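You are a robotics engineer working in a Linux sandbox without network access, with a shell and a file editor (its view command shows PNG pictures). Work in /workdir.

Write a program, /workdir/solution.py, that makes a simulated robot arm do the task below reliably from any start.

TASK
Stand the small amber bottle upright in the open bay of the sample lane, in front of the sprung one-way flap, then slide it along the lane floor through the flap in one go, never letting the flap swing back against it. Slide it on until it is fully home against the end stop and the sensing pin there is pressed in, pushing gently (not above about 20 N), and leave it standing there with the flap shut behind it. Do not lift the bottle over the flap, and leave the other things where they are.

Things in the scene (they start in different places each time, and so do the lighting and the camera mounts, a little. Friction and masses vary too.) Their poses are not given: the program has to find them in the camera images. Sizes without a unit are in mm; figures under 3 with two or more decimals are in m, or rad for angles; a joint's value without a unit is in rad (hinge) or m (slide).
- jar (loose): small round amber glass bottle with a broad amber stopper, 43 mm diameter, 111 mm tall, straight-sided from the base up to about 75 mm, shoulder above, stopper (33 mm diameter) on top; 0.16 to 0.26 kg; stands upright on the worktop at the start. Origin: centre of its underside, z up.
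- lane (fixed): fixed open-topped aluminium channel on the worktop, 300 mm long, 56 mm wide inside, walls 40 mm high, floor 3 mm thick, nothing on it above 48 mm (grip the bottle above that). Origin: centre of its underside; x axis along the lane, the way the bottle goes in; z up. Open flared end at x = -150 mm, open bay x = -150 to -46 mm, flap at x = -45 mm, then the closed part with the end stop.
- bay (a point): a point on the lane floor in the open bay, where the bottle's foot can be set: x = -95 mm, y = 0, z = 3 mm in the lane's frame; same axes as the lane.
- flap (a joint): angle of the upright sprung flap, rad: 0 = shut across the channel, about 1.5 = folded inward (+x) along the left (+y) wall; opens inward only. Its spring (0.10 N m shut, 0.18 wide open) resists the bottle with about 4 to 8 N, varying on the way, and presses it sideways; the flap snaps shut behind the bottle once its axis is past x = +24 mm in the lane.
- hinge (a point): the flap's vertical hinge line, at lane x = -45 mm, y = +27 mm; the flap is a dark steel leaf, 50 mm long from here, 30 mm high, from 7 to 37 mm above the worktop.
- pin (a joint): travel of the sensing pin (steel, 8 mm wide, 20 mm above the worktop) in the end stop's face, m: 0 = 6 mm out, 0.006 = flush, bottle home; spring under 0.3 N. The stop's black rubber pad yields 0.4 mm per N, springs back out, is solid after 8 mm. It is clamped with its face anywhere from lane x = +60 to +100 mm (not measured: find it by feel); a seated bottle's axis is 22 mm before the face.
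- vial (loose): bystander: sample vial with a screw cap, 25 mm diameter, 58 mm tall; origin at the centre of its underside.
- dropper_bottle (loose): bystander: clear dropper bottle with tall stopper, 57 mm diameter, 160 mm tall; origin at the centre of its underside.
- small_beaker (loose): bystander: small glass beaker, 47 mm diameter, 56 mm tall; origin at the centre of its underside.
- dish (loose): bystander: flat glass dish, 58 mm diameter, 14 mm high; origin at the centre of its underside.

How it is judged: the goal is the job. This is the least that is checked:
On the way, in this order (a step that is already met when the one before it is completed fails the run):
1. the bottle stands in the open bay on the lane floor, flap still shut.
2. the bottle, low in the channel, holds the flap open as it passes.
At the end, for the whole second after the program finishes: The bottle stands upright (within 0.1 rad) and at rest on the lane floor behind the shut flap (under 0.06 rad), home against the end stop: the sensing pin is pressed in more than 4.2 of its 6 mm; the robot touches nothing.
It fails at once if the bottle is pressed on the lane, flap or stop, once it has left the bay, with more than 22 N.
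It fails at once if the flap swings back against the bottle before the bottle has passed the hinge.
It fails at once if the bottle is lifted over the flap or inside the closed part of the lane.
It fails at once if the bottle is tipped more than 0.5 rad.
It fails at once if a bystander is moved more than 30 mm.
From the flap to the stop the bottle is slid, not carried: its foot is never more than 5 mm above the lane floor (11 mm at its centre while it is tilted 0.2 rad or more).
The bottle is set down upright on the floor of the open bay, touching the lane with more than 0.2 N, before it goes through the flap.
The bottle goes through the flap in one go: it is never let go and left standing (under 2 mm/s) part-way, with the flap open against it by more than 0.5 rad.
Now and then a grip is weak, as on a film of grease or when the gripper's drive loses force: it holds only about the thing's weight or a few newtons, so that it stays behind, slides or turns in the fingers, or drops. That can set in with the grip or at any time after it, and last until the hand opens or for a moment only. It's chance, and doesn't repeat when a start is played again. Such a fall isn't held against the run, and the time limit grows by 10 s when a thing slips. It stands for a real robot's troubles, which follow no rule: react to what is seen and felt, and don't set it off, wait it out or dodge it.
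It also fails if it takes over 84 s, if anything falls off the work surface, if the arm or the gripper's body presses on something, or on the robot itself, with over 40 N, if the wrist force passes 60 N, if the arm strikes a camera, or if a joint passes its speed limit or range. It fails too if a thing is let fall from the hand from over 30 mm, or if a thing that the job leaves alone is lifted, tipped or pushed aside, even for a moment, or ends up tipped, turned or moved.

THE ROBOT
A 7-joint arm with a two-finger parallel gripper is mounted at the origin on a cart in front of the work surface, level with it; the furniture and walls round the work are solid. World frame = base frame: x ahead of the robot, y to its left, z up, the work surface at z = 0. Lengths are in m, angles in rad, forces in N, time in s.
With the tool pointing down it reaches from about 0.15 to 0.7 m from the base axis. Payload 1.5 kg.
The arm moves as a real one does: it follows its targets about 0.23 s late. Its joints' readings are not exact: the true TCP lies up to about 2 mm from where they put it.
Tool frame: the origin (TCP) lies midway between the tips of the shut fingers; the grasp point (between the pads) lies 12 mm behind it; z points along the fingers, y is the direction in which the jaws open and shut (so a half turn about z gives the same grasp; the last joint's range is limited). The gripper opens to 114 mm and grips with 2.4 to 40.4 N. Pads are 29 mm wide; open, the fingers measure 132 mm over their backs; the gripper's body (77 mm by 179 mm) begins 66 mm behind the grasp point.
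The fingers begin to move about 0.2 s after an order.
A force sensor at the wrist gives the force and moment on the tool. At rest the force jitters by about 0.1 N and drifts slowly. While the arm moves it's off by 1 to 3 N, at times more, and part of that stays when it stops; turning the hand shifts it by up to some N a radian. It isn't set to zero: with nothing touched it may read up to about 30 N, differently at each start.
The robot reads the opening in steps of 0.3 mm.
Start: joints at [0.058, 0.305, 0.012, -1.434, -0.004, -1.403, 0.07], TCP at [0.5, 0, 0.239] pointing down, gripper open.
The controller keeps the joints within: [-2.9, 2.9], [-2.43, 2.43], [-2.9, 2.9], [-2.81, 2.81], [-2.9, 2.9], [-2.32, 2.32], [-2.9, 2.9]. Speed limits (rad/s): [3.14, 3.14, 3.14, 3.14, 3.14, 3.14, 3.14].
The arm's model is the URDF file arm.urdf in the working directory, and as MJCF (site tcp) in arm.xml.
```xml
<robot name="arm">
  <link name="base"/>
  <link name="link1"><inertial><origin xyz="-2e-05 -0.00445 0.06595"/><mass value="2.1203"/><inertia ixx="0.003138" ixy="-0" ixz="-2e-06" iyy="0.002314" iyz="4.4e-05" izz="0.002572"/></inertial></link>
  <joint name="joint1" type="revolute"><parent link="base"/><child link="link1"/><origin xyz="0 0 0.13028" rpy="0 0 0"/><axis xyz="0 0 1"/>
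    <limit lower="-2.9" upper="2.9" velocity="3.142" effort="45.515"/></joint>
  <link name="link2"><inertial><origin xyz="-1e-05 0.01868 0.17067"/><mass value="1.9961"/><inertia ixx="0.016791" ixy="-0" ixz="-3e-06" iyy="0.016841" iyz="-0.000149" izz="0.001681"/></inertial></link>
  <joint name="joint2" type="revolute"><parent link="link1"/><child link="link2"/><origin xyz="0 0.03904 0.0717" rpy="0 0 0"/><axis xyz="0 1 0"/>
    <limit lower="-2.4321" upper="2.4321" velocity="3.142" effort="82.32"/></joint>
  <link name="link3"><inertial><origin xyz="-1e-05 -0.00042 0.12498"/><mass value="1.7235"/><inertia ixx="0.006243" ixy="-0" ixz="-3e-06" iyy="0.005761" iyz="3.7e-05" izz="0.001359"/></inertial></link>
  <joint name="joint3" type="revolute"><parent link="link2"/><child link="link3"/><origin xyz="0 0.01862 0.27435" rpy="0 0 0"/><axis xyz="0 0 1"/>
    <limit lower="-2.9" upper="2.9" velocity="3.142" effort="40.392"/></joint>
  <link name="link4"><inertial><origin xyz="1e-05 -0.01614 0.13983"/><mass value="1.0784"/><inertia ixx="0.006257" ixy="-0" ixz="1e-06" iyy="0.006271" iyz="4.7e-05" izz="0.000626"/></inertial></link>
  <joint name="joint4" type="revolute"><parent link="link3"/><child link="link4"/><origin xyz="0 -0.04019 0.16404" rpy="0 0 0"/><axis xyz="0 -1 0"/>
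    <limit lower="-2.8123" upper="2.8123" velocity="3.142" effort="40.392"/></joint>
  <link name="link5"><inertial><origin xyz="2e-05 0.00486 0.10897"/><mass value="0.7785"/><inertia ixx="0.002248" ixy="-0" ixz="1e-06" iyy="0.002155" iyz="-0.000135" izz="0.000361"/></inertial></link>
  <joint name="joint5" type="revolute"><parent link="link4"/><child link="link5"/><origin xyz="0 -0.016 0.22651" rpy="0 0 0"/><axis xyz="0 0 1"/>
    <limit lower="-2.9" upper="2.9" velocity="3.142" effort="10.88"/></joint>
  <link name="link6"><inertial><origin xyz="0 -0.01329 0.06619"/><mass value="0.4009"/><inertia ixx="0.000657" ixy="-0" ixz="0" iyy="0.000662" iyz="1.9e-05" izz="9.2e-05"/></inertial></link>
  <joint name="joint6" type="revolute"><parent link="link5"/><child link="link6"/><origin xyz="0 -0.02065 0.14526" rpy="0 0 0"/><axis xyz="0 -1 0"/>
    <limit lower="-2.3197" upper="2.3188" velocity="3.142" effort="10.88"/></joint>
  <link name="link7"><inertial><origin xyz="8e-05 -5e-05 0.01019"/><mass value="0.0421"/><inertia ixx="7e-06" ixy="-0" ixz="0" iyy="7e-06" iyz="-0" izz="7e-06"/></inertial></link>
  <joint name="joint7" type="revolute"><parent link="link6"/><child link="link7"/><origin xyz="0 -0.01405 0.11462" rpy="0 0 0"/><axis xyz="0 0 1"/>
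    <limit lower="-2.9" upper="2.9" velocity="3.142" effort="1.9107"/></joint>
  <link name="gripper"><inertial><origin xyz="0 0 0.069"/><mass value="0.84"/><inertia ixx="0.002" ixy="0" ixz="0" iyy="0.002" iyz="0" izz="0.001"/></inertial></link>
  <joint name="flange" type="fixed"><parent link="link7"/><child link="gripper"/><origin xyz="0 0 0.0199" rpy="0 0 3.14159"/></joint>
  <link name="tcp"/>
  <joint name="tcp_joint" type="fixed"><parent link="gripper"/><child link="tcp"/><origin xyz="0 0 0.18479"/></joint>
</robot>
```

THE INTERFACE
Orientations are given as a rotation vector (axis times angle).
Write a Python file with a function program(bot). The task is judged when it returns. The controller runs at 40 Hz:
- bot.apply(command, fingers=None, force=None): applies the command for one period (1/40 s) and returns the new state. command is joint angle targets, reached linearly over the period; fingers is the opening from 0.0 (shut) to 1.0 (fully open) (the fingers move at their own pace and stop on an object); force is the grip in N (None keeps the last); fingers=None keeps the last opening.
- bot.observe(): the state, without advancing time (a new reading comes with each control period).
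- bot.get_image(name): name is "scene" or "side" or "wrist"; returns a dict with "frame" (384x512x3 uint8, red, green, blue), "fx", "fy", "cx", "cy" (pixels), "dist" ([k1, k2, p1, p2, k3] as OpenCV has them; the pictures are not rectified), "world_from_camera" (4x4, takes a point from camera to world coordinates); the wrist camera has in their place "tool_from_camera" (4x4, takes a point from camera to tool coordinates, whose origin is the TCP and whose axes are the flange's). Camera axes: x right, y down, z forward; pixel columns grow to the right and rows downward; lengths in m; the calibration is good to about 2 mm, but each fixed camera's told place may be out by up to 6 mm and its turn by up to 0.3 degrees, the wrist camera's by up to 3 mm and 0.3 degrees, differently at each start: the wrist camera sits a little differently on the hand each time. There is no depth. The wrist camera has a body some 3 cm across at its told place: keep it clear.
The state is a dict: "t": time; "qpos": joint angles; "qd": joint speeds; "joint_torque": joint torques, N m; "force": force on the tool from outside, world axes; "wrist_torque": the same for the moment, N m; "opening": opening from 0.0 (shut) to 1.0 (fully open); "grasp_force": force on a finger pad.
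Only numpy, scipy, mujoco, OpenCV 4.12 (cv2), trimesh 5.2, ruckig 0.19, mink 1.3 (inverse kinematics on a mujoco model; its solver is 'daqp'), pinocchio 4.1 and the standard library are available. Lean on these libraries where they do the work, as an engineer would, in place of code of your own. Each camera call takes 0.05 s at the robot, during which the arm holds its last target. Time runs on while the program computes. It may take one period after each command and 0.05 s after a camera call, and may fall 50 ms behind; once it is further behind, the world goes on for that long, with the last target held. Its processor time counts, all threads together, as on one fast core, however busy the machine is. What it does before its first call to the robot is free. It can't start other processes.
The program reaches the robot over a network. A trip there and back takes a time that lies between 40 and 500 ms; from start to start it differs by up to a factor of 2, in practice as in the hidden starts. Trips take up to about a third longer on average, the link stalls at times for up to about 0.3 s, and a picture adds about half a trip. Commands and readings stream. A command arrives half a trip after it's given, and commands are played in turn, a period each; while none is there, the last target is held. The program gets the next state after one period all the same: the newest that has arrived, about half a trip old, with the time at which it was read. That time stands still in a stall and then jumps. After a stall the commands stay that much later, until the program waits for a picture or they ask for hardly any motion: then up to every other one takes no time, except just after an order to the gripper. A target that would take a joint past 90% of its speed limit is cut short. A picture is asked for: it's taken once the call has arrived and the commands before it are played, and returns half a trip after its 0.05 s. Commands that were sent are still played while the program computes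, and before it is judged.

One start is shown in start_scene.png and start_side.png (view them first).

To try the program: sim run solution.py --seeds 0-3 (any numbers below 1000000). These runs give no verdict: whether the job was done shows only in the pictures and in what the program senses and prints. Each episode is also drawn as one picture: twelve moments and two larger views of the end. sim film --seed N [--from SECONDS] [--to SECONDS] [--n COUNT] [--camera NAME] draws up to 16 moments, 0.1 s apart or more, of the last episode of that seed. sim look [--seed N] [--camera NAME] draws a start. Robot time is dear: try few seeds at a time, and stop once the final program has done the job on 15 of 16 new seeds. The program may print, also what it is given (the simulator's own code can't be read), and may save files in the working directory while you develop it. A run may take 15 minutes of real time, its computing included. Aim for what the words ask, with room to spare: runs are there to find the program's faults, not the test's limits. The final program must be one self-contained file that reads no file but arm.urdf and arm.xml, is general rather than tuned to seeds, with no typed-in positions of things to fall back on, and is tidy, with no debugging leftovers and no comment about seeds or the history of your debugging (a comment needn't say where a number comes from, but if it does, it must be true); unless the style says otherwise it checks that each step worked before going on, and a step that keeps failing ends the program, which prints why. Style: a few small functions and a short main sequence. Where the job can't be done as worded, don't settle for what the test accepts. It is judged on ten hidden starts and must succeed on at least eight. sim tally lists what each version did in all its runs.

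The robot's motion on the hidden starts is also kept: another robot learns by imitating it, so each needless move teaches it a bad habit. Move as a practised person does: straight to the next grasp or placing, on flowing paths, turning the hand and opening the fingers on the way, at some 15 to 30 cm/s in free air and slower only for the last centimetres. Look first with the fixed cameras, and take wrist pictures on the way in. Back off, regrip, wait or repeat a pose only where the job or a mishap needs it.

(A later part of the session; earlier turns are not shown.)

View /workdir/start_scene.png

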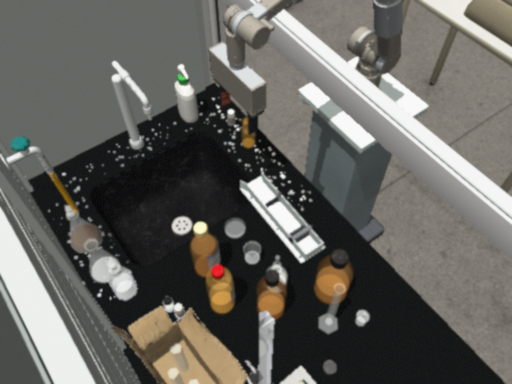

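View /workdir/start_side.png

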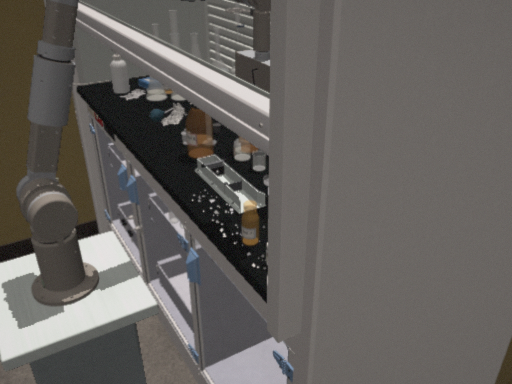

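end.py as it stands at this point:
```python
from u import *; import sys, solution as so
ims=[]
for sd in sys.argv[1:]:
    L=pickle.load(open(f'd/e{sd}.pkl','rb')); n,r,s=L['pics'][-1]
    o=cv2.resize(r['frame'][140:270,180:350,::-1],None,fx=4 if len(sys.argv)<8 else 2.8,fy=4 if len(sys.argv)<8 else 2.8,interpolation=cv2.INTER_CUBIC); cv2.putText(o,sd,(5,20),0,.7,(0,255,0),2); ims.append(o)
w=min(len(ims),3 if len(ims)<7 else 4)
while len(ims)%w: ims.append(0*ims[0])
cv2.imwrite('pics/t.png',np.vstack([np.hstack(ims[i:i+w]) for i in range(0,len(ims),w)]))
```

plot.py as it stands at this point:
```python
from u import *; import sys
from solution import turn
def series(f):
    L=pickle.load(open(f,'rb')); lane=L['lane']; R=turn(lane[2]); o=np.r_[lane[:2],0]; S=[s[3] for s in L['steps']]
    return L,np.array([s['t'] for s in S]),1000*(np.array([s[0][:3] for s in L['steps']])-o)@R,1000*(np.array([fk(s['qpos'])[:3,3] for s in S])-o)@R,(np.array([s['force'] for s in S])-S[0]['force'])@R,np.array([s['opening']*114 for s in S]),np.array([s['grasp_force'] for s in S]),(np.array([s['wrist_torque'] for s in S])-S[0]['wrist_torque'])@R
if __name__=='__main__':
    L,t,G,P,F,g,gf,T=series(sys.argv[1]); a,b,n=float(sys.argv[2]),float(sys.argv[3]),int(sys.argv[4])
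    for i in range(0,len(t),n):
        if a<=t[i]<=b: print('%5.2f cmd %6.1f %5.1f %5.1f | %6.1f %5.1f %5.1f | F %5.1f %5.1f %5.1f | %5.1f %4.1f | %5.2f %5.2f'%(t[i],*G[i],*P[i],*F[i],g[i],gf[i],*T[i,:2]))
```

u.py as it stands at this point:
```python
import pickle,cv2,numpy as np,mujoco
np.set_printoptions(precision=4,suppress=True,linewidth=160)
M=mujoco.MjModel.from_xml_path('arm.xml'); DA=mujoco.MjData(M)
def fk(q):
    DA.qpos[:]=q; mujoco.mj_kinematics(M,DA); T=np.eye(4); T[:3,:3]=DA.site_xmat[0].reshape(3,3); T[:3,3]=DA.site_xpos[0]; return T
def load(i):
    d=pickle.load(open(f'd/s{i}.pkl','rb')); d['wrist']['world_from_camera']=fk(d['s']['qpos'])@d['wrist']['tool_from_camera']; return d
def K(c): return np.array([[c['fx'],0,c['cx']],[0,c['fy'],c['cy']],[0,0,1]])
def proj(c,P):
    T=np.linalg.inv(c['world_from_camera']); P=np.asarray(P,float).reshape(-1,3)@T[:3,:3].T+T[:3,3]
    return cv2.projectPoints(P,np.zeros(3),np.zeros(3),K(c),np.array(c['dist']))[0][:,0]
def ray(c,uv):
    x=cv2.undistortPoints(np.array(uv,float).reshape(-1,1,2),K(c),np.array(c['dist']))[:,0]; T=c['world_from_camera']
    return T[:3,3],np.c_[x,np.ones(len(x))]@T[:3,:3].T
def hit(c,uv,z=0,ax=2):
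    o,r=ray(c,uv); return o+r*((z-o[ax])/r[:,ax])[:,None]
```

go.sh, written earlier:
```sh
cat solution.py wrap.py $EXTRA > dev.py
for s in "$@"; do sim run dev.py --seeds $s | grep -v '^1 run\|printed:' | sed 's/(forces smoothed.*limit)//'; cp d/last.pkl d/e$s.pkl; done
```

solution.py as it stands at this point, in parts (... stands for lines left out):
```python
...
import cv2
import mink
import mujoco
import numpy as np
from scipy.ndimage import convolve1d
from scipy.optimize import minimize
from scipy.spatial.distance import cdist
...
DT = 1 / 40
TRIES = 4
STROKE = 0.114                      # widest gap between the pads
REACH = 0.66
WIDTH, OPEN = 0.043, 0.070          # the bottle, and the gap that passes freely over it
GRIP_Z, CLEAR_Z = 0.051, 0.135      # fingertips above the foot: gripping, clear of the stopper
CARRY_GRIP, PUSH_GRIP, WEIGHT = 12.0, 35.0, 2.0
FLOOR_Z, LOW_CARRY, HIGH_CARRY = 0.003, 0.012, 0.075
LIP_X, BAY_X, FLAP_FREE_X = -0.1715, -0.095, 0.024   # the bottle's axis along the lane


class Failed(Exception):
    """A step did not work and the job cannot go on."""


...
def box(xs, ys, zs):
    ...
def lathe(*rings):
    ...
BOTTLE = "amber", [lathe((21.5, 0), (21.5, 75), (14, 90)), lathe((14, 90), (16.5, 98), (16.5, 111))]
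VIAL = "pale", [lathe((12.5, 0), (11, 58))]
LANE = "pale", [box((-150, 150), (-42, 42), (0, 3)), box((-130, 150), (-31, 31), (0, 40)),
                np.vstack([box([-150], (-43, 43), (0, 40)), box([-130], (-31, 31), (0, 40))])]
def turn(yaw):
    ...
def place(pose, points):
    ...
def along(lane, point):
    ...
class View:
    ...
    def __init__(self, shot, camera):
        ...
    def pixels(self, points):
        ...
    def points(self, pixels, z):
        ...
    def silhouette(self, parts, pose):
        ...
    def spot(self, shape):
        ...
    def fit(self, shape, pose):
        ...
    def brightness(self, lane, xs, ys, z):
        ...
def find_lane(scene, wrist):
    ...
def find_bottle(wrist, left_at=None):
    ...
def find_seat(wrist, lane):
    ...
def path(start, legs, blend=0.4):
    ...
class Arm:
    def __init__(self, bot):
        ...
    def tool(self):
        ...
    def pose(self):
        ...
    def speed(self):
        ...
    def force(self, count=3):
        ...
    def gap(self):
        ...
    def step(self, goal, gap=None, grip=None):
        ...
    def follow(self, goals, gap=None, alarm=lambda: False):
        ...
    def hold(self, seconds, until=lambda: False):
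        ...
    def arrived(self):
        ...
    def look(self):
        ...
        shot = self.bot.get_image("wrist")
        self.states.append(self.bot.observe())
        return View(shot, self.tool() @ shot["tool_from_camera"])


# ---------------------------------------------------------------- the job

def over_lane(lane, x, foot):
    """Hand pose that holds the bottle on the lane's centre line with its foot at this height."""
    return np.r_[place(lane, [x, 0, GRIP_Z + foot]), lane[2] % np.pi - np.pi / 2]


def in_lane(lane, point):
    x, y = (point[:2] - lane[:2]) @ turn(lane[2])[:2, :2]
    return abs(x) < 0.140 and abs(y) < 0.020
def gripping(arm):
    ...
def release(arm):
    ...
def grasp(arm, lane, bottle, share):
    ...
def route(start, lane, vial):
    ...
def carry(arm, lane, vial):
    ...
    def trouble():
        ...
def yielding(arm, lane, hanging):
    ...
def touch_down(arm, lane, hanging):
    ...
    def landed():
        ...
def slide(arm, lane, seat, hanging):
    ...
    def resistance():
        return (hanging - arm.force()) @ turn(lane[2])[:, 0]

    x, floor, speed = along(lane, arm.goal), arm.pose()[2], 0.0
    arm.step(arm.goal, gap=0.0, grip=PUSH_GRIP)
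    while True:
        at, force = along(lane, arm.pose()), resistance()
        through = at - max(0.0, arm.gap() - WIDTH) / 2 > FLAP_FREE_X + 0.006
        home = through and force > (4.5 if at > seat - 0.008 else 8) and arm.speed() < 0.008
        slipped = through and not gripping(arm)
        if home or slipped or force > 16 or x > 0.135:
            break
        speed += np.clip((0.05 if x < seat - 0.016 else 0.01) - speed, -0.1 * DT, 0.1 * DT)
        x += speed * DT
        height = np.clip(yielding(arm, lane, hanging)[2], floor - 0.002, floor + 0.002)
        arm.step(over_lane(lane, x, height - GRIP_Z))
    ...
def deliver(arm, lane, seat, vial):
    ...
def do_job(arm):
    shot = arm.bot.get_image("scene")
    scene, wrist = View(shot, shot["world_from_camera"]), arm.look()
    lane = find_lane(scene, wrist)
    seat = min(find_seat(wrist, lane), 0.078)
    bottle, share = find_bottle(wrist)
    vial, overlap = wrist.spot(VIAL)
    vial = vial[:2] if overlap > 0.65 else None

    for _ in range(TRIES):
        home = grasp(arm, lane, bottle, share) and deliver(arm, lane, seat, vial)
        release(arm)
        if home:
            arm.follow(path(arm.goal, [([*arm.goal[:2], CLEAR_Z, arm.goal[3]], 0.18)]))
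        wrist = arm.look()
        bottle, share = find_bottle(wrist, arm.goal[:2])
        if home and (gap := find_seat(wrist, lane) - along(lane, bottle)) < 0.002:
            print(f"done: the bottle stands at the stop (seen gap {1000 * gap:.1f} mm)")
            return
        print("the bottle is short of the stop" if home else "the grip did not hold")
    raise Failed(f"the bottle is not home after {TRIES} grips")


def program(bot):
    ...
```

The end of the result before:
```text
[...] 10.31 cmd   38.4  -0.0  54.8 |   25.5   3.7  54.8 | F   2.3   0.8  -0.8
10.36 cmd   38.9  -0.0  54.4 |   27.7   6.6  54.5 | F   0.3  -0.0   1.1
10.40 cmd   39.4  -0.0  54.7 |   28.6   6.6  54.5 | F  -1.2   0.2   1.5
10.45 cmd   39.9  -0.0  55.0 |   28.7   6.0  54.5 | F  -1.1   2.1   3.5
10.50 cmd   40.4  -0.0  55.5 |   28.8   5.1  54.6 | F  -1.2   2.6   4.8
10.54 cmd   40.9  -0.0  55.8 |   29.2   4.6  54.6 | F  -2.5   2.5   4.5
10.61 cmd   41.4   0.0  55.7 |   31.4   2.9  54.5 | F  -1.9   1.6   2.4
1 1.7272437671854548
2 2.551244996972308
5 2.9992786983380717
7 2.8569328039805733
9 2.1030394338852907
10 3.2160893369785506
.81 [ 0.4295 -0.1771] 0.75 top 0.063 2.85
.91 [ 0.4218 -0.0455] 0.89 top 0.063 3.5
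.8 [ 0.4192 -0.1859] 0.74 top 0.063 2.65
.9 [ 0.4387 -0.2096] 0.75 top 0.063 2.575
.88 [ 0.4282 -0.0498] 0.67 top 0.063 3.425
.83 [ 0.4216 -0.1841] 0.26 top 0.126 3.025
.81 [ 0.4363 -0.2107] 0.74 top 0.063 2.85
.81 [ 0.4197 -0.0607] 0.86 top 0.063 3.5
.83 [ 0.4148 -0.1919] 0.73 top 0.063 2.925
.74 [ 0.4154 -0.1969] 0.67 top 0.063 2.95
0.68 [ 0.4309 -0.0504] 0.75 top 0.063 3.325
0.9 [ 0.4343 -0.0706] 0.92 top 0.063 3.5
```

```bash
cd /workdir; python - <<'E'
s=open('solution.py').read()
def R(a,b):
    global s
    assert a in s,a
    s=s.replace(a,b)
R('''def over_lane(lane, x, foot):
    """Hand pose that holds the bottle on the lane's centre line with its foot at this height."""
    return np.r_[place(lane, [x, 0, GRIP_Z + foot])''','''def over_lane(lane, x, foot, y=0.0):
    """Hand pose that holds the bottle's foot at (x, y, foot) in the lane's frame."""
    return np.r_[place(lane, [x, y, GRIP_Z + foot])''')
R('''        speed += np.clip((0.05 if x < seat - 0.016 else 0.01) - speed, -0.1 * DT, 0.1 * DT)
        x += speed * DT
''','''        pace = 0.03 if x < HINGE_X - 0.010 else 0.05 if x < seat - 0.016 else 0.01
        speed += np.clip(pace - speed, -0.1 * DT, 0.1 * DT)
        x += speed * DT
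        y = np.interp(x, (BAY_X, BAY_X + 0.025), (0.0, -0.002))  # more leverage away from the hinge
''')
R("over_lane(lane, x, height - GRIP_Z)","over_lane(lane, x, height - GRIP_Z, y)")
R("LIP_X, BAY_X, FLAP_FREE_X = -0.1715, -0.095, 0.024   # the bottle's axis along the lane","# The bottle's axis along the lane: foot at the floor's edge, in the bay, at the hinge, flap free.\nLIP_X, BAY_X, HINGE_X, FLAP_FREE_X = -0.1715, -0.095, -0.045, 0.024")
R("overlap > 0.65","overlap > 0.55"); R(")) < 0.002:\n            print",")) < 0.0012:\n            print")
open('solution.py','w').write(s)
E
cat > fault.py <<'E'

_S={'on':False,'used':False}
def _init(s,b):
    s.b=b; s.observe=b.observe
    def ap(q,fingers=None,force=None):
        st=b.observe()
        if _L['steps'] and not _S['used'] and st['grasp_force']>5 and along(_L['lane'],_L['steps'][-1][0])>_AT: _S['on']=_S['used']=True; print('FAULT',_MODE,st['t'])
        if _S['on'] and fingers and fingers>.45: _S['on']=False
        if _S['on']:
            if _MODE=='loose': fingers=.376
            else: force=2.4
        r=dict(b.apply(q,fingers=fingers,force=force))
        if _S['on'] and _MODE=='loose': r['grasp_force']=12.
        return r
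    s.apply=ap
_B.__init__=_init
E
t(){ (cat fault.py; echo "_MODE='$1';_AT=$2")>f.py; EXTRA=f.py bash go.sh $3; }; t loose -1 3; t loose -0.21 4; t weak -0.08 6; t loose -0.06 8; python end.py 3 4 6 8
```

View /workdir/pics/t.png

```text
seed 3: ran (28.45 s)
  peaks : {'wrist_N': 14.85, 'joint_speed': 0.27}
    FAULT loose 3.1833
    the grip did not hold
    the bottle is short of the stop
    done: the bottle stands at the stop (seen gap -0.9 mm)
seed 3 drawn, picture: /workdir/pics/film_22_3.png
seed 4: ran (24.75 s)
  peaks : {'wrist_N': 23.97, 'joint_speed': 0.19}
    FAULT loose 4.9833
    the grip did not hold
    done: the bottle stands at the stop (seen gap -0.3 mm)
seed 4 drawn, picture: /workdir/pics/film_23_4.png
seed 6: ran (17.29 s)
  peaks : {'wrist_N': 19.21, 'joint_speed': 0.26}
    FAULT weak 7.825
    the grip did not hold
    stopped: the bottle does not look upright
seed 6 drawn, picture: /workdir/pics/film_24_6.png
seed 8: ran (23.03 s)
  peaks : {'wrist_N': 11.26, 'joint_speed': 0.2}
    FAULT loose 8.4667
    the bottle is short of the stop
    done: the bottle stands at the stop (seen gap -0.6 mm)
seed 8 drawn, picture: /workdir/pics/film_25_8.png
```

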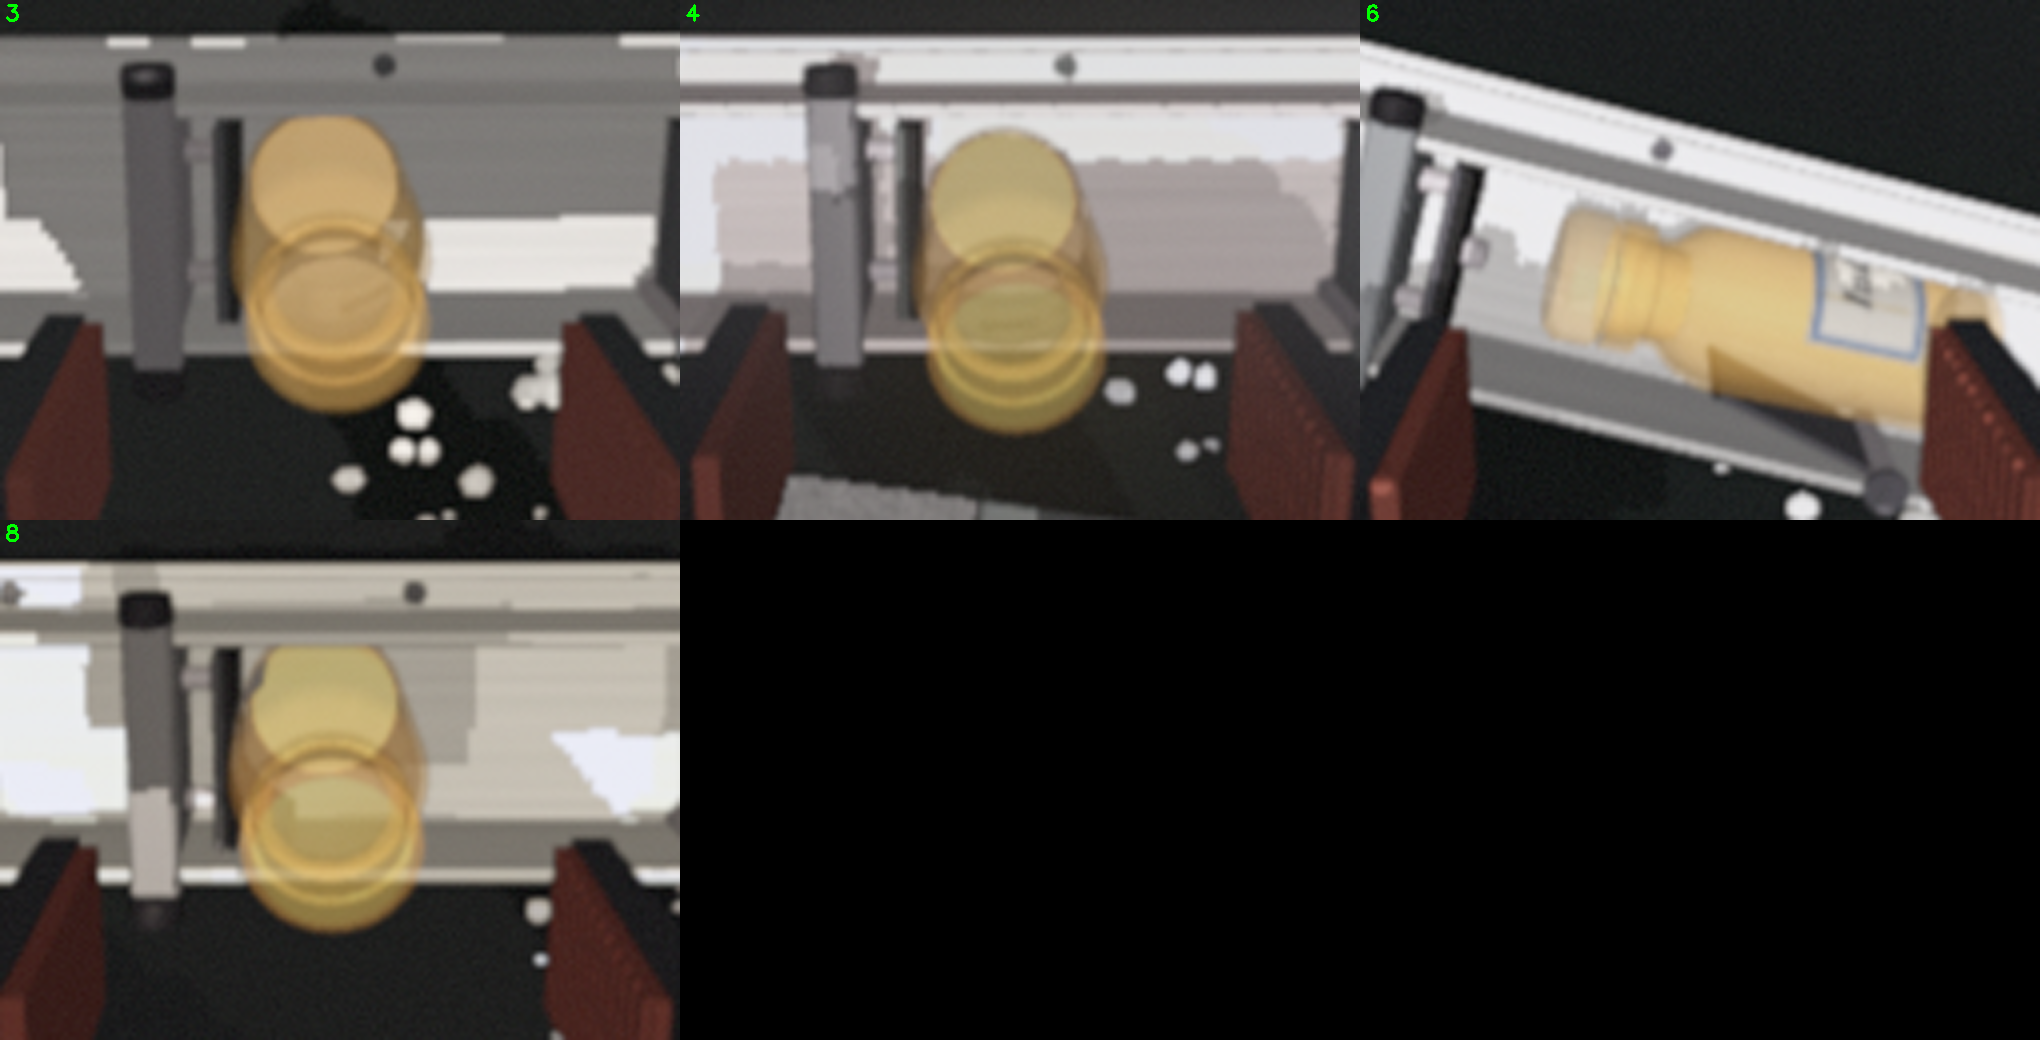

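```bash
cd /workdir; python plot.py d/e6.pkl 7.6 11.5 4 | cut -c1-86; echo; python plot.py d/e4.pkl 4.9 9.5 4 | cut -c1-86; python - <<'E'
from u import *; import solution as so
ims=[]
for sd in (3,8):
  L=pickle.load(open(f'd/e{sd}.pkl','rb'))
  for n,r,s in L['pics'][-2:]:
    w=so.View(r,fk(s['qpos'])@r['tool_from_camera']); b,sh=so.find_bottle(w,fk(s['qpos'])[:2,3]); print(sd,so.along(L['lane'],b),sh,so.find_seat(w,L['lane']))
    print(w.brightness(L['lane'],np.arange(.045,.115,.002),(-.014,-.012,-.01),.003).round().astype(int))
    ims.append(cv2.resize(r['frame'][140:270,180:350,::-1],None,fx=3,fy=3,interpolation=cv2.INTER_CUBIC))
cv2.imwrite('pics/t.png',np.hstack(ims))
E
```

View /workdir/pics/t.png

```text
 7.62 cmd  -85.6  -0.8  55.1 |  -95.1  -0.1  54.4 | F  -0.1   0.5   2.7 |  41.2 35.0 |
 7.70 cmd  -82.6  -1.0  55.1 |  -95.1  -0.1  54.5 | F  -0.1   0.5   2.3 |  41.2 35.0 |
 7.83 cmd  -79.6  -1.2  55.0 |  -95.0  -0.2  54.5 | F  -0.1   0.9   1.8 |  41.2 35.0 |
 7.92 cmd  -76.6  -1.5  54.9 |  -94.8  -0.3  54.5 | F  -1.5   0.8   1.3 |  41.2 35.0 |
 8.03 cmd  -73.6  -1.7  54.8 |  -93.4  -0.7  54.5 | F  -1.5   0.8  -0.2 |  41.2 35.0 |
 8.12 cmd  -70.6  -2.0  54.4 |  -88.2  -0.6  54.5 | F  -1.4   0.7  -0.5 |  41.2 35.0 |
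 8.22 cmd  -67.6  -2.0  54.7 |  -83.5  -0.7  54.6 | F  -0.8   0.3  -0.2 |  42.2  2.4 |
 8.31 cmd  -64.6  -2.0  54.5 |  -80.5  -0.9  54.6 | F  -1.0   0.2  -0.9 |  42.2  2.4 |
 8.42 cmd  -61.6  -2.0  54.6 |  -77.2  -1.1  54.6 | F  -0.3   0.3  -0.5 |  42.2  2.4 |
 8.52 cmd  -58.6  -2.0  54.6 |  -74.5  -1.4  54.6 | F  -0.7   0.5   0.1 |  42.2  2.4 |
 8.63 cmd  -55.6  -2.0  54.7 |  -71.4  -1.8  54.6 | F  -0.9   0.5  -0.3 |  42.2  2.4 |
 8.72 cmd  -52.2  -2.0  54.7 |  -69.0  -1.9  54.6 | F  -1.0   0.4   0.3 |  42.2  2.4 |
 8.82 cmd  -47.9  -2.0  54.8 |  -66.9  -2.1  54.7 | F  -1.6   0.8  -0.2 |  42.2  2.4 |
 8.92 cmd  -42.9  -2.0  54.8 |  -66.8  -2.2  54.7 | F  -2.1   1.4   0.1 |  42.2  2.4 |
 9.03 cmd  -37.9  -2.0  55.0 |  -65.9  -2.7  55.1 | F  -3.9   0.9   2.5 |  42.5  2.4 |
 9.12 cmd  -32.9  -2.0  56.5 |  -62.9  -4.0  56.0 | F  -5.0   0.5   4.1 |  45.0  2.6 |
 9.22 cmd  -27.9  -2.0  56.5 |  -57.9  -3.7  55.9 | F  -5.7   0.6   4.1 |  55.2  2.5 |
 9.33 cmd  -22.9  -2.0  56.5 |  -51.8  -3.2  55.6 | F  -5.3   0.2   3.6 |  68.7  2.5 |
 9.42 cmd  -17.9  -2.0  56.3 |  -46.9  -2.8  55.3 | F  -5.0   0.1   3.6 |  79.2  2.5 |
 9.53 cmd  -12.9  -2.0  56.3 |  -40.8  -2.3  55.5 | F  -4.9   0.8   3.6 |  90.7  2.5 |
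 9.62 cmd   -7.9  -2.0  56.5 |  -35.4  -1.9  55.9 | F  -5.1   1.1   3.6 | 100.3  2.5 |
 9.72 cmd   -2.9  -2.0  56.5 |  -30.0  -1.8  56.1 | F  -4.6   1.0   3.1 | 110.5  2.5 |
 9.82 cmd    2.1  -2.0  56.5 |  -26.8  -1.8  56.6 | F  -6.3   1.3   6.0 | 114.0  3.4 |
 9.91 cmd    7.1  -2.0  56.5 |  -24.2  -2.9  57.4 | F  -7.2   1.1   7.6 | 114.0  4.0 |
10.03 cmd   12.1  -2.0  56.5 |  -20.1  -4.5  58.5 | F  -8.3   0.1  10.0 | 114.0  5.0 |
10.12 cmd   17.1  -2.0  56.5 |  -16.4  -6.1  59.7 | F  -9.2  -0.6  11.6 | 114.0  5.5 |
10.22 cmd   22.1  -2.0  56.5 |  -11.4  -7.4  60.6 | F  -8.6  -0.7  13.4 | 114.0  6.1 |
10.31 cmd   27.1  -2.0  56.5 |   -7.7  -8.8  61.6 | F  -8.7  -1.4  15.0 | 114.0  6.7 |
10.42 cmd   32.1  -2.0  56.5 |   -1.7 -10.5  62.9 | F  -7.7  -1.6  16.5 | 114.0  7.3 |
10.52 cmd   37.1  -2.0  56.5 |    4.5 -10.9  63.7 | F  -6.9  -2.0  17.7 | 114.0  7.9 |
10.60 cmd   41.9  -2.0  56.5 |   10.1 -11.0  64.0 | F  -6.2  -1.9  17.9 | 114.0  7.9 |
10.72 cmd   45.8  -2.0  56.5 |   20.1 -11.0  63.5 | F  -4.5  -3.4  11.1 | 108.3  5.6 |
10.82 cmd   48.7  -2.0  56.5 |   28.4  -7.8  59.4 | F  -2.8  -1.2   1.9 |  85.9  1.2 |
10.93 cmd   50.6  -2.0  56.5 |   36.9   1.2  55.7 | F  -1.5   0.5   1.3 |  63.2  0.5 |
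11.03 cmd   45.0   2.2  54.8 |   46.2   2.6  54.9 | F   1.5   1.6   1.1 |  40.9  0.0 |
11.12 cmd   49.9   0.9  55.2 |   48.1   0.6  55.3 | F   0.0   0.4   0.4 |  18.2  0.0 |
11.22 cmd   49.9  -0.2  55.6 |   48.5  -0.4  55.6 | F  -0.1  -0.0   0.3 |   3.2  0.0 |
11.30 cmd   50.8  -1.1  56.0 |   49.3  -1.1  55.9 | F  -0.3   0.5   0.2 |   0.6  0.0 |
11.43 cmd   51.6  -0.9  56.1 |   49.8  -0.6  56.0 | F  -0.0   0.7   0.3 |   0.6  0.0 |

 4.96 cmd -210.9   5.4  63.0 | -310.8  33.5  63.9 | F   0.4   0.5  -1.8 |  42.5 12.0 |
 5.08 cmd -198.2   2.9  63.0 | -291.1  26.7  63.7 | F   1.7  -0.0  -2.0 |  42.5 12.0 |
 5.18 cmd -187.2   0.9  63.0 | -272.8  21.1  63.4 | F   0.7  -0.2  -2.0 |  42.5 12.0 |
 5.28 cmd -180.3   0.1  63.0 | -256.0  15.9  63.3 | F   1.0  -0.3  -1.6 |  42.5 12.0 |
 5.38 cmd -176.0  -0.0  63.0 | -241.4  12.0  62.8 | F   1.6   0.6  -1.8 |  42.5 12.0 |
 5.48 cmd -172.0  -0.0  63.0 | -228.1   7.9  63.1 | F  -0.3  -0.4  -2.4 |  42.5 12.0 |
 5.58 cmd -168.0   0.0  63.0 | -215.2   4.3  63.6 | F   0.8  -0.8  -1.4 |  42.5 12.0 |
 5.68 cmd -163.9   0.0  63.0 | -202.6   1.1  64.0 | F   0.4  -0.8  -1.4 |  42.5 12.0 |
 5.78 cmd -158.6   0.0  62.8 | -192.7  -0.9  64.1 | F  -0.0  -0.3  -1.1 |  42.5 12.0 |
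 5.88 cmd -150.5  -0.0  62.2 | -184.8  -0.9  63.7 | F  -0.0  -0.0  -1.9 |  42.5 12.0 |
 5.98 cmd -140.8   0.0  61.3 | -178.7  -0.6  63.4 | F  -0.3  -0.5  -1.9 |  42.5 12.0 |
 6.08 cmd -130.9  -0.0  60.3 | -174.2  -0.4  63.5 | F  -0.1  -0.2   0.0 |  42.8 12.0 |
 6.18 cmd -120.9   0.0  59.4 | -170.3  -0.6  63.9 | F  -0.3  -0.3   0.4 |  42.8 12.0 |
 6.28 cmd -111.0  -0.0  58.5 | -167.9  -0.2  63.7 | F  -0.5   0.2   0.6 |  42.8 12.0 |
 6.38 cmd -114.5  -0.0  58.8 | -164.6  -0.0  63.5 | F  -0.9  -0.3   1.4 |  42.8 12.0 |
 6.48 cmd -135.9  -0.1  60.4 | -160.2   1.0  63.6 | F  -4.2   0.2   4.1 |  42.8 12.0 |
 6.58 cmd -160.8  -0.2  62.3 | -157.4  -0.1  64.1 | F -10.8  -0.1   7.1 |  43.1 12.0 |
 6.68 cmd -178.3  -0.2  62.1 | -151.6  -1.4  65.4 | F -11.7  -0.2  14.7 |  45.3 12.0 |
 6.78 cmd -179.5  -0.2  57.5 | -144.5  -2.7  66.8 | F -11.6  -0.1  20.0 |  48.2 12.0 |
 6.88 cmd -179.5  -0.2  53.0 | -137.9  -4.6  67.9 | F  -9.2  -1.2  21.5 |  50.5 12.0 |
 6.98 cmd -179.5  -0.2  52.0 | -138.5  -4.7  68.0 | F  -5.8  -1.2  20.3 |  50.5 12.0 |
 7.08 cmd -179.5  -0.2  52.0 | -144.0  -4.8  67.7 | F  -1.5  -0.7  12.7 |  48.9 12.0 |
 7.18 cmd -179.5  -0.2  52.0 | -154.9  -2.4  66.1 | F  -1.0  -0.9   2.3 |  45.0 12.0 |
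 7.28 cmd -179.5  -0.2  52.0 | -164.7  -0.7  62.8 | F  -0.7  -0.6   0.7 |  43.1 12.0 |
 7.38 cmd -179.5  -0.2  52.0 | -171.3  -2.3  58.5 | F  -0.8  -0.5   0.1 |  42.8 12.0 |
 7.47 cmd -179.5  -0.2  52.0 | -173.1  -1.5  55.3 | F   0.6  -0.4   0.6 |  42.8 12.0 |
 7.58 cmd -179.5  -0.2  52.0 | -172.8  -1.3  53.4 | F   1.8  -0.3   0.8 |  42.8 12.0 |
 7.67 cmd -179.5  -0.2  52.0 | -174.1  -1.4  52.9 | F   2.3  -0.7   2.8 |  42.8 12.0 |
 7.78 cmd -179.5  -0.2  52.0 | -174.6  -1.5  52.8 | F   3.2  -0.6   4.0 |  42.8 12.0 |
 7.88 cmd -179.5  -0.2  52.0 | -175.7  -1.4  52.8 | F   3.6  -1.1   4.8 |  42.8 12.0 |
 7.98 cmd -179.5  -0.2  52.0 | -177.2  -1.3  52.7 | F   4.0  -0.6   5.1 |  43.1 12.0 |
 8.07 cmd -179.5  -0.2  52.0 | -177.5  -1.3  52.7 | F   4.0  -0.7   5.3 |  43.1  4.0 |
 8.17 cmd -179.5  -0.2  52.0 | -177.5  -1.3  52.7 | F   4.1  -0.6   5.4 |  43.1  4.0 |
 8.28 cmd -179.5  -0.2  52.0 | -177.5  -1.3  52.7 | F   4.3  -0.8   5.5 |  43.1  4.0 |
 8.38 cmd -179.5  -0.2  52.0 | -177.5  -1.3  52.7 | F   4.3  -0.8   5.4 |  43.1  4.0 |
 8.48 cmd -179.5  -0.2  52.0 | -179.7  -0.7  52.1 | F   0.9  -0.6   0.3 |  45.3  0.1 |
 8.57 cmd -179.5  -0.2  52.0 | -183.1   0.9  51.3 | F   0.2   0.0  -0.5 |  53.3  0.1 |
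 8.68 cmd -179.5  -0.2  52.0 | -185.1   1.4  51.0 | F   0.2  -0.4  -0.1 |  66.1  0.1 |
 8.78 cmd -179.5  -0.2  52.0 | -185.0   1.2  51.0 | F  -0.2  -0.4   0.0 |  69.3  0.0 |
 8.88 cmd -179.5  -0.2  52.0 | -185.0   1.2  51.0 | F  -0.2  -0.3   0.1 |  69.9  0.0 |
 8.98 cmd -179.5  -0.2  52.0 | -185.0   1.2  51.0 | F  -0.3  -0.3  -0.0 |  69.9  0.0 |
 9.08 cmd -179.5  -0.2  52.0 | -185.0   1.2  51.0 | F  -0.2  -0.3   0.2 |  69.9  0.0 |
 9.18 cmd -179.5  -0.2  52.0 | -185.0   1.2  51.0 | F  -0.1  -0.3   0.2 |  69.9  0.0 |
 9.27 cmd -179.5  -0.2  52.0 | -185.0   1.2  51.0 | F  -0.1  -0.3   0.2 |  69.9  0.0 |
 9.38 cmd -179.5  -0.2  52.0 | -185.0   1.2  51.0 | F  -0.1  -0.2   0.2 |  69.9  0.0 |
 9.46 cmd -179.5  -0.2  52.0 | -185.0   1.2  51.0 | F  -0.2  -0.2   0.3 |  69.9  0.0 |
3 0.04145789518720539 0.8398800599700149 0.043799999999999874
[191 190 191 190 190 181 158 130 124 124 116  49  31  47  68 113 117 116 106  82  85  92  92  92  91  91  95 122 125 124 124 125 125 125 124]
3 0.044784087282913415 0.8533574224631135 0.043999999999999866
[192 192 191 190 190 190 190 184 158 129 118  57  30  41  60 106 116 115 104  83  84  91  91  91  89  90  93 120 125 124 124 124 124 124 125]
8 0.0467919420070805 0.73489336492891 0.05399999999999982
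[185 185 185 185 185 185 185 182 162 141 158 164 165 165 165 130  38  29  43  78 141 150 140  94  68  88 102 101 102 102 101 110 160 164 163]
8 0.054396380185860294 0.7522603978300181 0.05399999999999982
[187 186 186 186 186 186 186 186 186 186 186 185 155 128 152 128  38  29  46  80 144 150 141  93  70  91 103 103 103 103 101 116 161 164 164]
```

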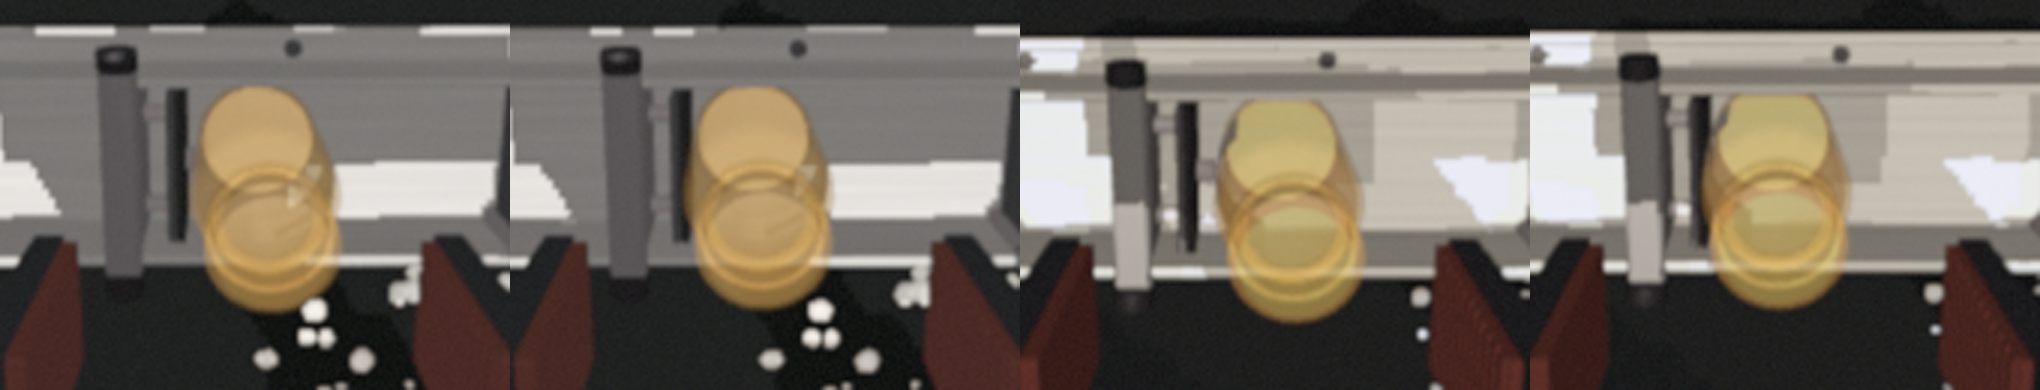

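```bash
cd /workdir; python plot.py d/e3.pkl 14 18.2 3 | cut -c1-100
```

```text
14.02 cmd  -17.9  -2.0  57.8 |  -59.8  -1.0  57.6 | F -11.8  -1.0   1.0 |  40.6 34.9 | -0.18  2.60
14.07 cmd  -14.1  -2.0  57.9 |  -58.9  -1.0  57.6 | F -13.1  -0.5   1.0 |  40.6 34.9 | -0.17  2.89
14.13 cmd  -10.4  -2.0  57.9 |  -57.9  -1.1  57.6 | F -14.4  -0.7   0.9 |  40.6 34.9 | -0.18  3.17
14.24 cmd   -6.6  -2.0  58.1 |  -54.0  -2.8  58.0 | F -14.6  -2.5   0.2 |  40.6 34.9 | -0.58  3.09
14.29 cmd   -2.9  -2.0  58.3 |  -50.6  -4.4  58.5 | F -12.5  -4.3   0.6 |  40.6 35.0 | -0.81  2.78
14.38 cmd    0.9  -2.0  59.0 |  -44.2  -5.6  59.0 | F -11.1  -4.5   0.9 |  40.6 35.0 | -0.89  2.43
14.47 cmd    4.6  -2.0  59.4 |  -37.6  -6.0  59.2 | F  -9.5  -4.3   1.0 |  40.6 35.0 | -0.87  2.20
14.53 cmd    8.4  -2.0  59.5 |  -33.1  -6.2  59.3 | F  -9.1  -4.0   0.7 |  40.6 35.0 | -0.81  2.04
14.62 cmd   12.1  -2.0  59.3 |  -26.4  -6.3  59.0 | F  -8.2  -3.6  -0.3 |  40.6 35.0 | -0.67  1.64
14.69 cmd   15.9  -2.0  58.7 |  -19.8  -6.0  58.7 | F  -5.4  -3.1  -1.3 |  40.6 35.0 | -0.69  1.20
14.77 cmd   19.6  -2.0  58.4 |  -13.6  -5.6  58.7 | F  -4.2  -3.1  -1.8 |  40.6 34.9 | -0.70  0.91
14.83 cmd   23.4  -2.0  58.5 |   -8.7  -5.4  58.9 | F  -4.1  -3.0  -1.6 |  40.6 34.9 | -0.72  0.76
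14.91 cmd   27.1  -2.0  58.8 |   -3.3  -4.9  59.2 | F  -3.4  -3.3  -1.9 |  40.6 34.9 | -0.77  0.61
14.99 cmd   30.9  -2.0  58.9 |    3.1  -4.1  59.5 | F  -2.4  -3.5  -2.0 |  40.6 34.9 | -0.78  0.46
15.06 cmd   34.3  -2.0  58.9 |    8.3  -3.3  59.4 | F  -1.4  -3.2  -1.9 |  40.6 34.9 | -0.77  0.15
15.14 cmd   37.1  -2.0  58.8 |   14.9  -2.2  59.1 | F  -0.8  -3.8  -1.2 |  40.6 34.9 | -0.81  0.19
15.22 cmd   39.3  -2.0  58.4 |   23.2   0.7  58.5 | F   3.6   0.6   1.1 |  40.6 35.0 | -0.47 -0.29
15.28 cmd   41.0  -2.0  58.4 |   24.3   0.7  58.4 | F  -0.6  -1.7  -1.9 |  40.6 34.9 | -0.49  0.15
15.35 cmd   42.1  -2.0  57.8 |   24.9   0.4  58.1 | F  -0.6  -1.7  -1.7 |  40.6 34.9 | -0.34  0.11
15.44 cmd   42.9  -2.0  57.5 |   25.6   0.1  57.9 | F  -2.1  -0.7  -2.5 |  40.9 34.9 | -0.19  0.19
15.52 cmd   43.6  -2.0  57.2 |   30.7   0.2  57.8 | F  -1.3  -1.7  -2.4 |  40.6 34.9 | -0.25  0.17
15.59 cmd   44.4  -2.0  57.3 |   35.7   0.3  58.0 | F  -0.6  -0.9  -2.4 |  40.9 34.9 | -0.23  0.10
15.67 cmd   45.1  -2.0  57.6 |   38.4   0.2  58.0 | F   0.1  -1.4  -2.1 |  40.6 34.9 | -0.15  0.04
15.72 cmd   45.9  -2.0  57.4 |   39.5   0.1  57.9 | F  -0.9  -1.0  -2.4 |  40.9 34.9 | -0.09  0.10
15.82 cmd   46.6  -2.0  57.1 |   40.7  -0.2  57.6 | F  -0.8  -0.3  -2.0 |  40.9 34.9 | -0.03  0.10
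15.89 cmd   47.4  -2.0  57.1 |   40.9  -0.1  57.6 | F  -0.9  -0.4  -1.8 |  40.9 34.9 | -0.05  0.10
15.97 cmd   48.1  -2.0  57.1 |   41.0  -0.2  57.5 | F  -1.5  -0.6  -1.4 |  40.9 34.9 | -0.05  0.18
16.02 cmd   48.9  -2.0  57.1 |   41.7  -0.4  57.5 | F  -1.6   0.1  -1.6 |  40.9 34.9 |  0.03  0.23
16.11 cmd   49.6  -2.0  57.1 |   42.9  -0.8  57.5 | F  -1.3   0.4  -1.7 |  40.9 34.9 |  0.07  0.24
16.18 cmd   50.4  -2.0  57.1 |   43.9  -1.1  57.5 | F  -1.7   0.2  -0.9 |  40.9 34.9 |  0.09  0.27
16.27 cmd   51.1  -2.0  57.3 |   44.6  -1.3  57.4 | F  -1.9   0.5  -0.0 |  40.9 34.9 |  0.12  0.40
16.34 cmd   51.9  -2.0  57.4 |   44.7  -1.6  57.4 | F  -2.3   0.6  -0.2 |  40.9 34.9 |  0.21  0.46
16.39 cmd   52.6  -2.0  57.4 |   44.8  -1.9  57.4 | F  -2.5   1.1   0.2 |  40.9 34.9 |  0.26  0.48
16.49 cmd   53.4  -2.0  57.4 |   45.0  -2.2  57.3 | F  -3.0   1.4   0.4 |  40.9 34.9 |  0.32  0.64
16.56 cmd   54.1  -2.0  57.4 |   44.9  -2.5  57.3 | F  -2.7   1.4  -0.0 |  40.9 34.9 |  0.37  0.56
16.63 cmd   54.9  -2.0  57.3 |   45.0  -2.8  57.3 | F  -2.9   1.7   0.2 |  40.9 34.9 |  0.40  0.63
16.71 cmd   55.6  -2.0  57.4 |   45.3  -2.8  57.3 | F  -4.1   1.7   0.4 |  40.9 34.9 |  0.42  0.87
16.78 cmd   56.4  -2.0  57.4 |   45.7  -2.8  57.3 | F  -5.1   1.9   0.5 |  40.9 34.9 |  0.44  1.12
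16.87 cmd   57.1  -2.0  57.5 |   46.2  -2.8  57.3 | F  -5.8   2.2   0.7 |  40.9 34.9 |  0.48  1.32
16.93 cmd   57.9  -2.0  57.5 |   46.4  -2.8  57.3 | F  -5.9   2.3   1.2 |  40.9 34.9 |  0.50  1.38
17.01 cmd   58.6  -2.0  57.6 |   46.6  -2.8  57.3 | F  -6.5   2.2   1.6 |  40.9 34.9 |  0.50  1.47
17.08 cmd   59.4  -2.0  57.7 |   46.9  -2.7  57.3 | F  -6.9   2.0   1.9 |  40.9 34.9 |  0.51  1.58
17.17 cmd   54.6  -1.2  57.8 |   47.1  -2.7  57.3 | F  -7.4   1.9   1.8 |  40.9 34.9 |  0.52  1.67
17.24 cmd   47.1  -1.3  57.8 |   47.4  -2.7  57.3 | F  -7.9   2.0   2.0 |  40.9 34.9 |  0.53  1.75
17.32 cmd   45.3  -1.4  57.8 |   47.6  -2.7  57.3 | F  -8.2   2.0   2.1 |  40.9 34.9 |  0.54  1.82
17.36 cmd   45.2  -1.3  57.9 |   47.7  -2.7  57.3 | F  -8.4   2.2   2.3 |  40.9 34.9 |  0.55  1.86
17.47 cmd   45.3  -1.2  57.9 |   48.0  -2.7  57.3 | F  -8.9   2.3   2.1 |  40.9 34.9 |  0.56  1.97
17.52 cmd   45.3  -1.2  57.9 |   48.2  -2.7  57.4 | F  -9.0   2.2   1.7 |  40.9 34.9 |  0.52  2.00
17.61 cmd   45.3  -1.3  57.8 |   48.2  -2.7  57.3 | F  -8.6   2.4   2.2 |  40.9 34.9 |  0.57  1.94
17.68 cmd   45.7  -1.4  57.9 |   47.8  -3.1  57.2 | F  -6.9   2.6   4.3 |  40.9 34.9 |  0.72  1.44
17.76 cmd   46.8  -1.7  58.2 |   47.4  -3.3  57.1 | F  -4.7   2.4   4.2 |  40.9 34.9 |  0.72  0.98
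17.82 cmd   47.2  -1.8  58.2 |   47.3  -3.3  57.1 | F  -3.8   2.4   3.6 |  40.9 34.9 |  0.66  0.83
17.91 cmd   47.2  -1.8  58.2 |   47.2  -3.3  57.1 | F  -3.5   1.9   3.3 |  40.9 34.9 |  0.55  0.75
17.99 cmd   47.2  -1.8  58.2 |   47.1  -3.2  57.1 | F  -3.1   0.7   2.2 |  40.9 35.0 |  0.34  0.68
18.07 cmd   47.2  -1.8  58.2 |   46.9  -2.9  57.1 | F  -3.5   0.7   1.4 |  40.9 35.0 |  0.25  0.67
18.14 cmd   47.2  -1.8  58.2 |   46.9  -2.9  57.2 | F  -3.5  -0.2   0.2 |  40.9 35.0 |  0.13  0.67
```

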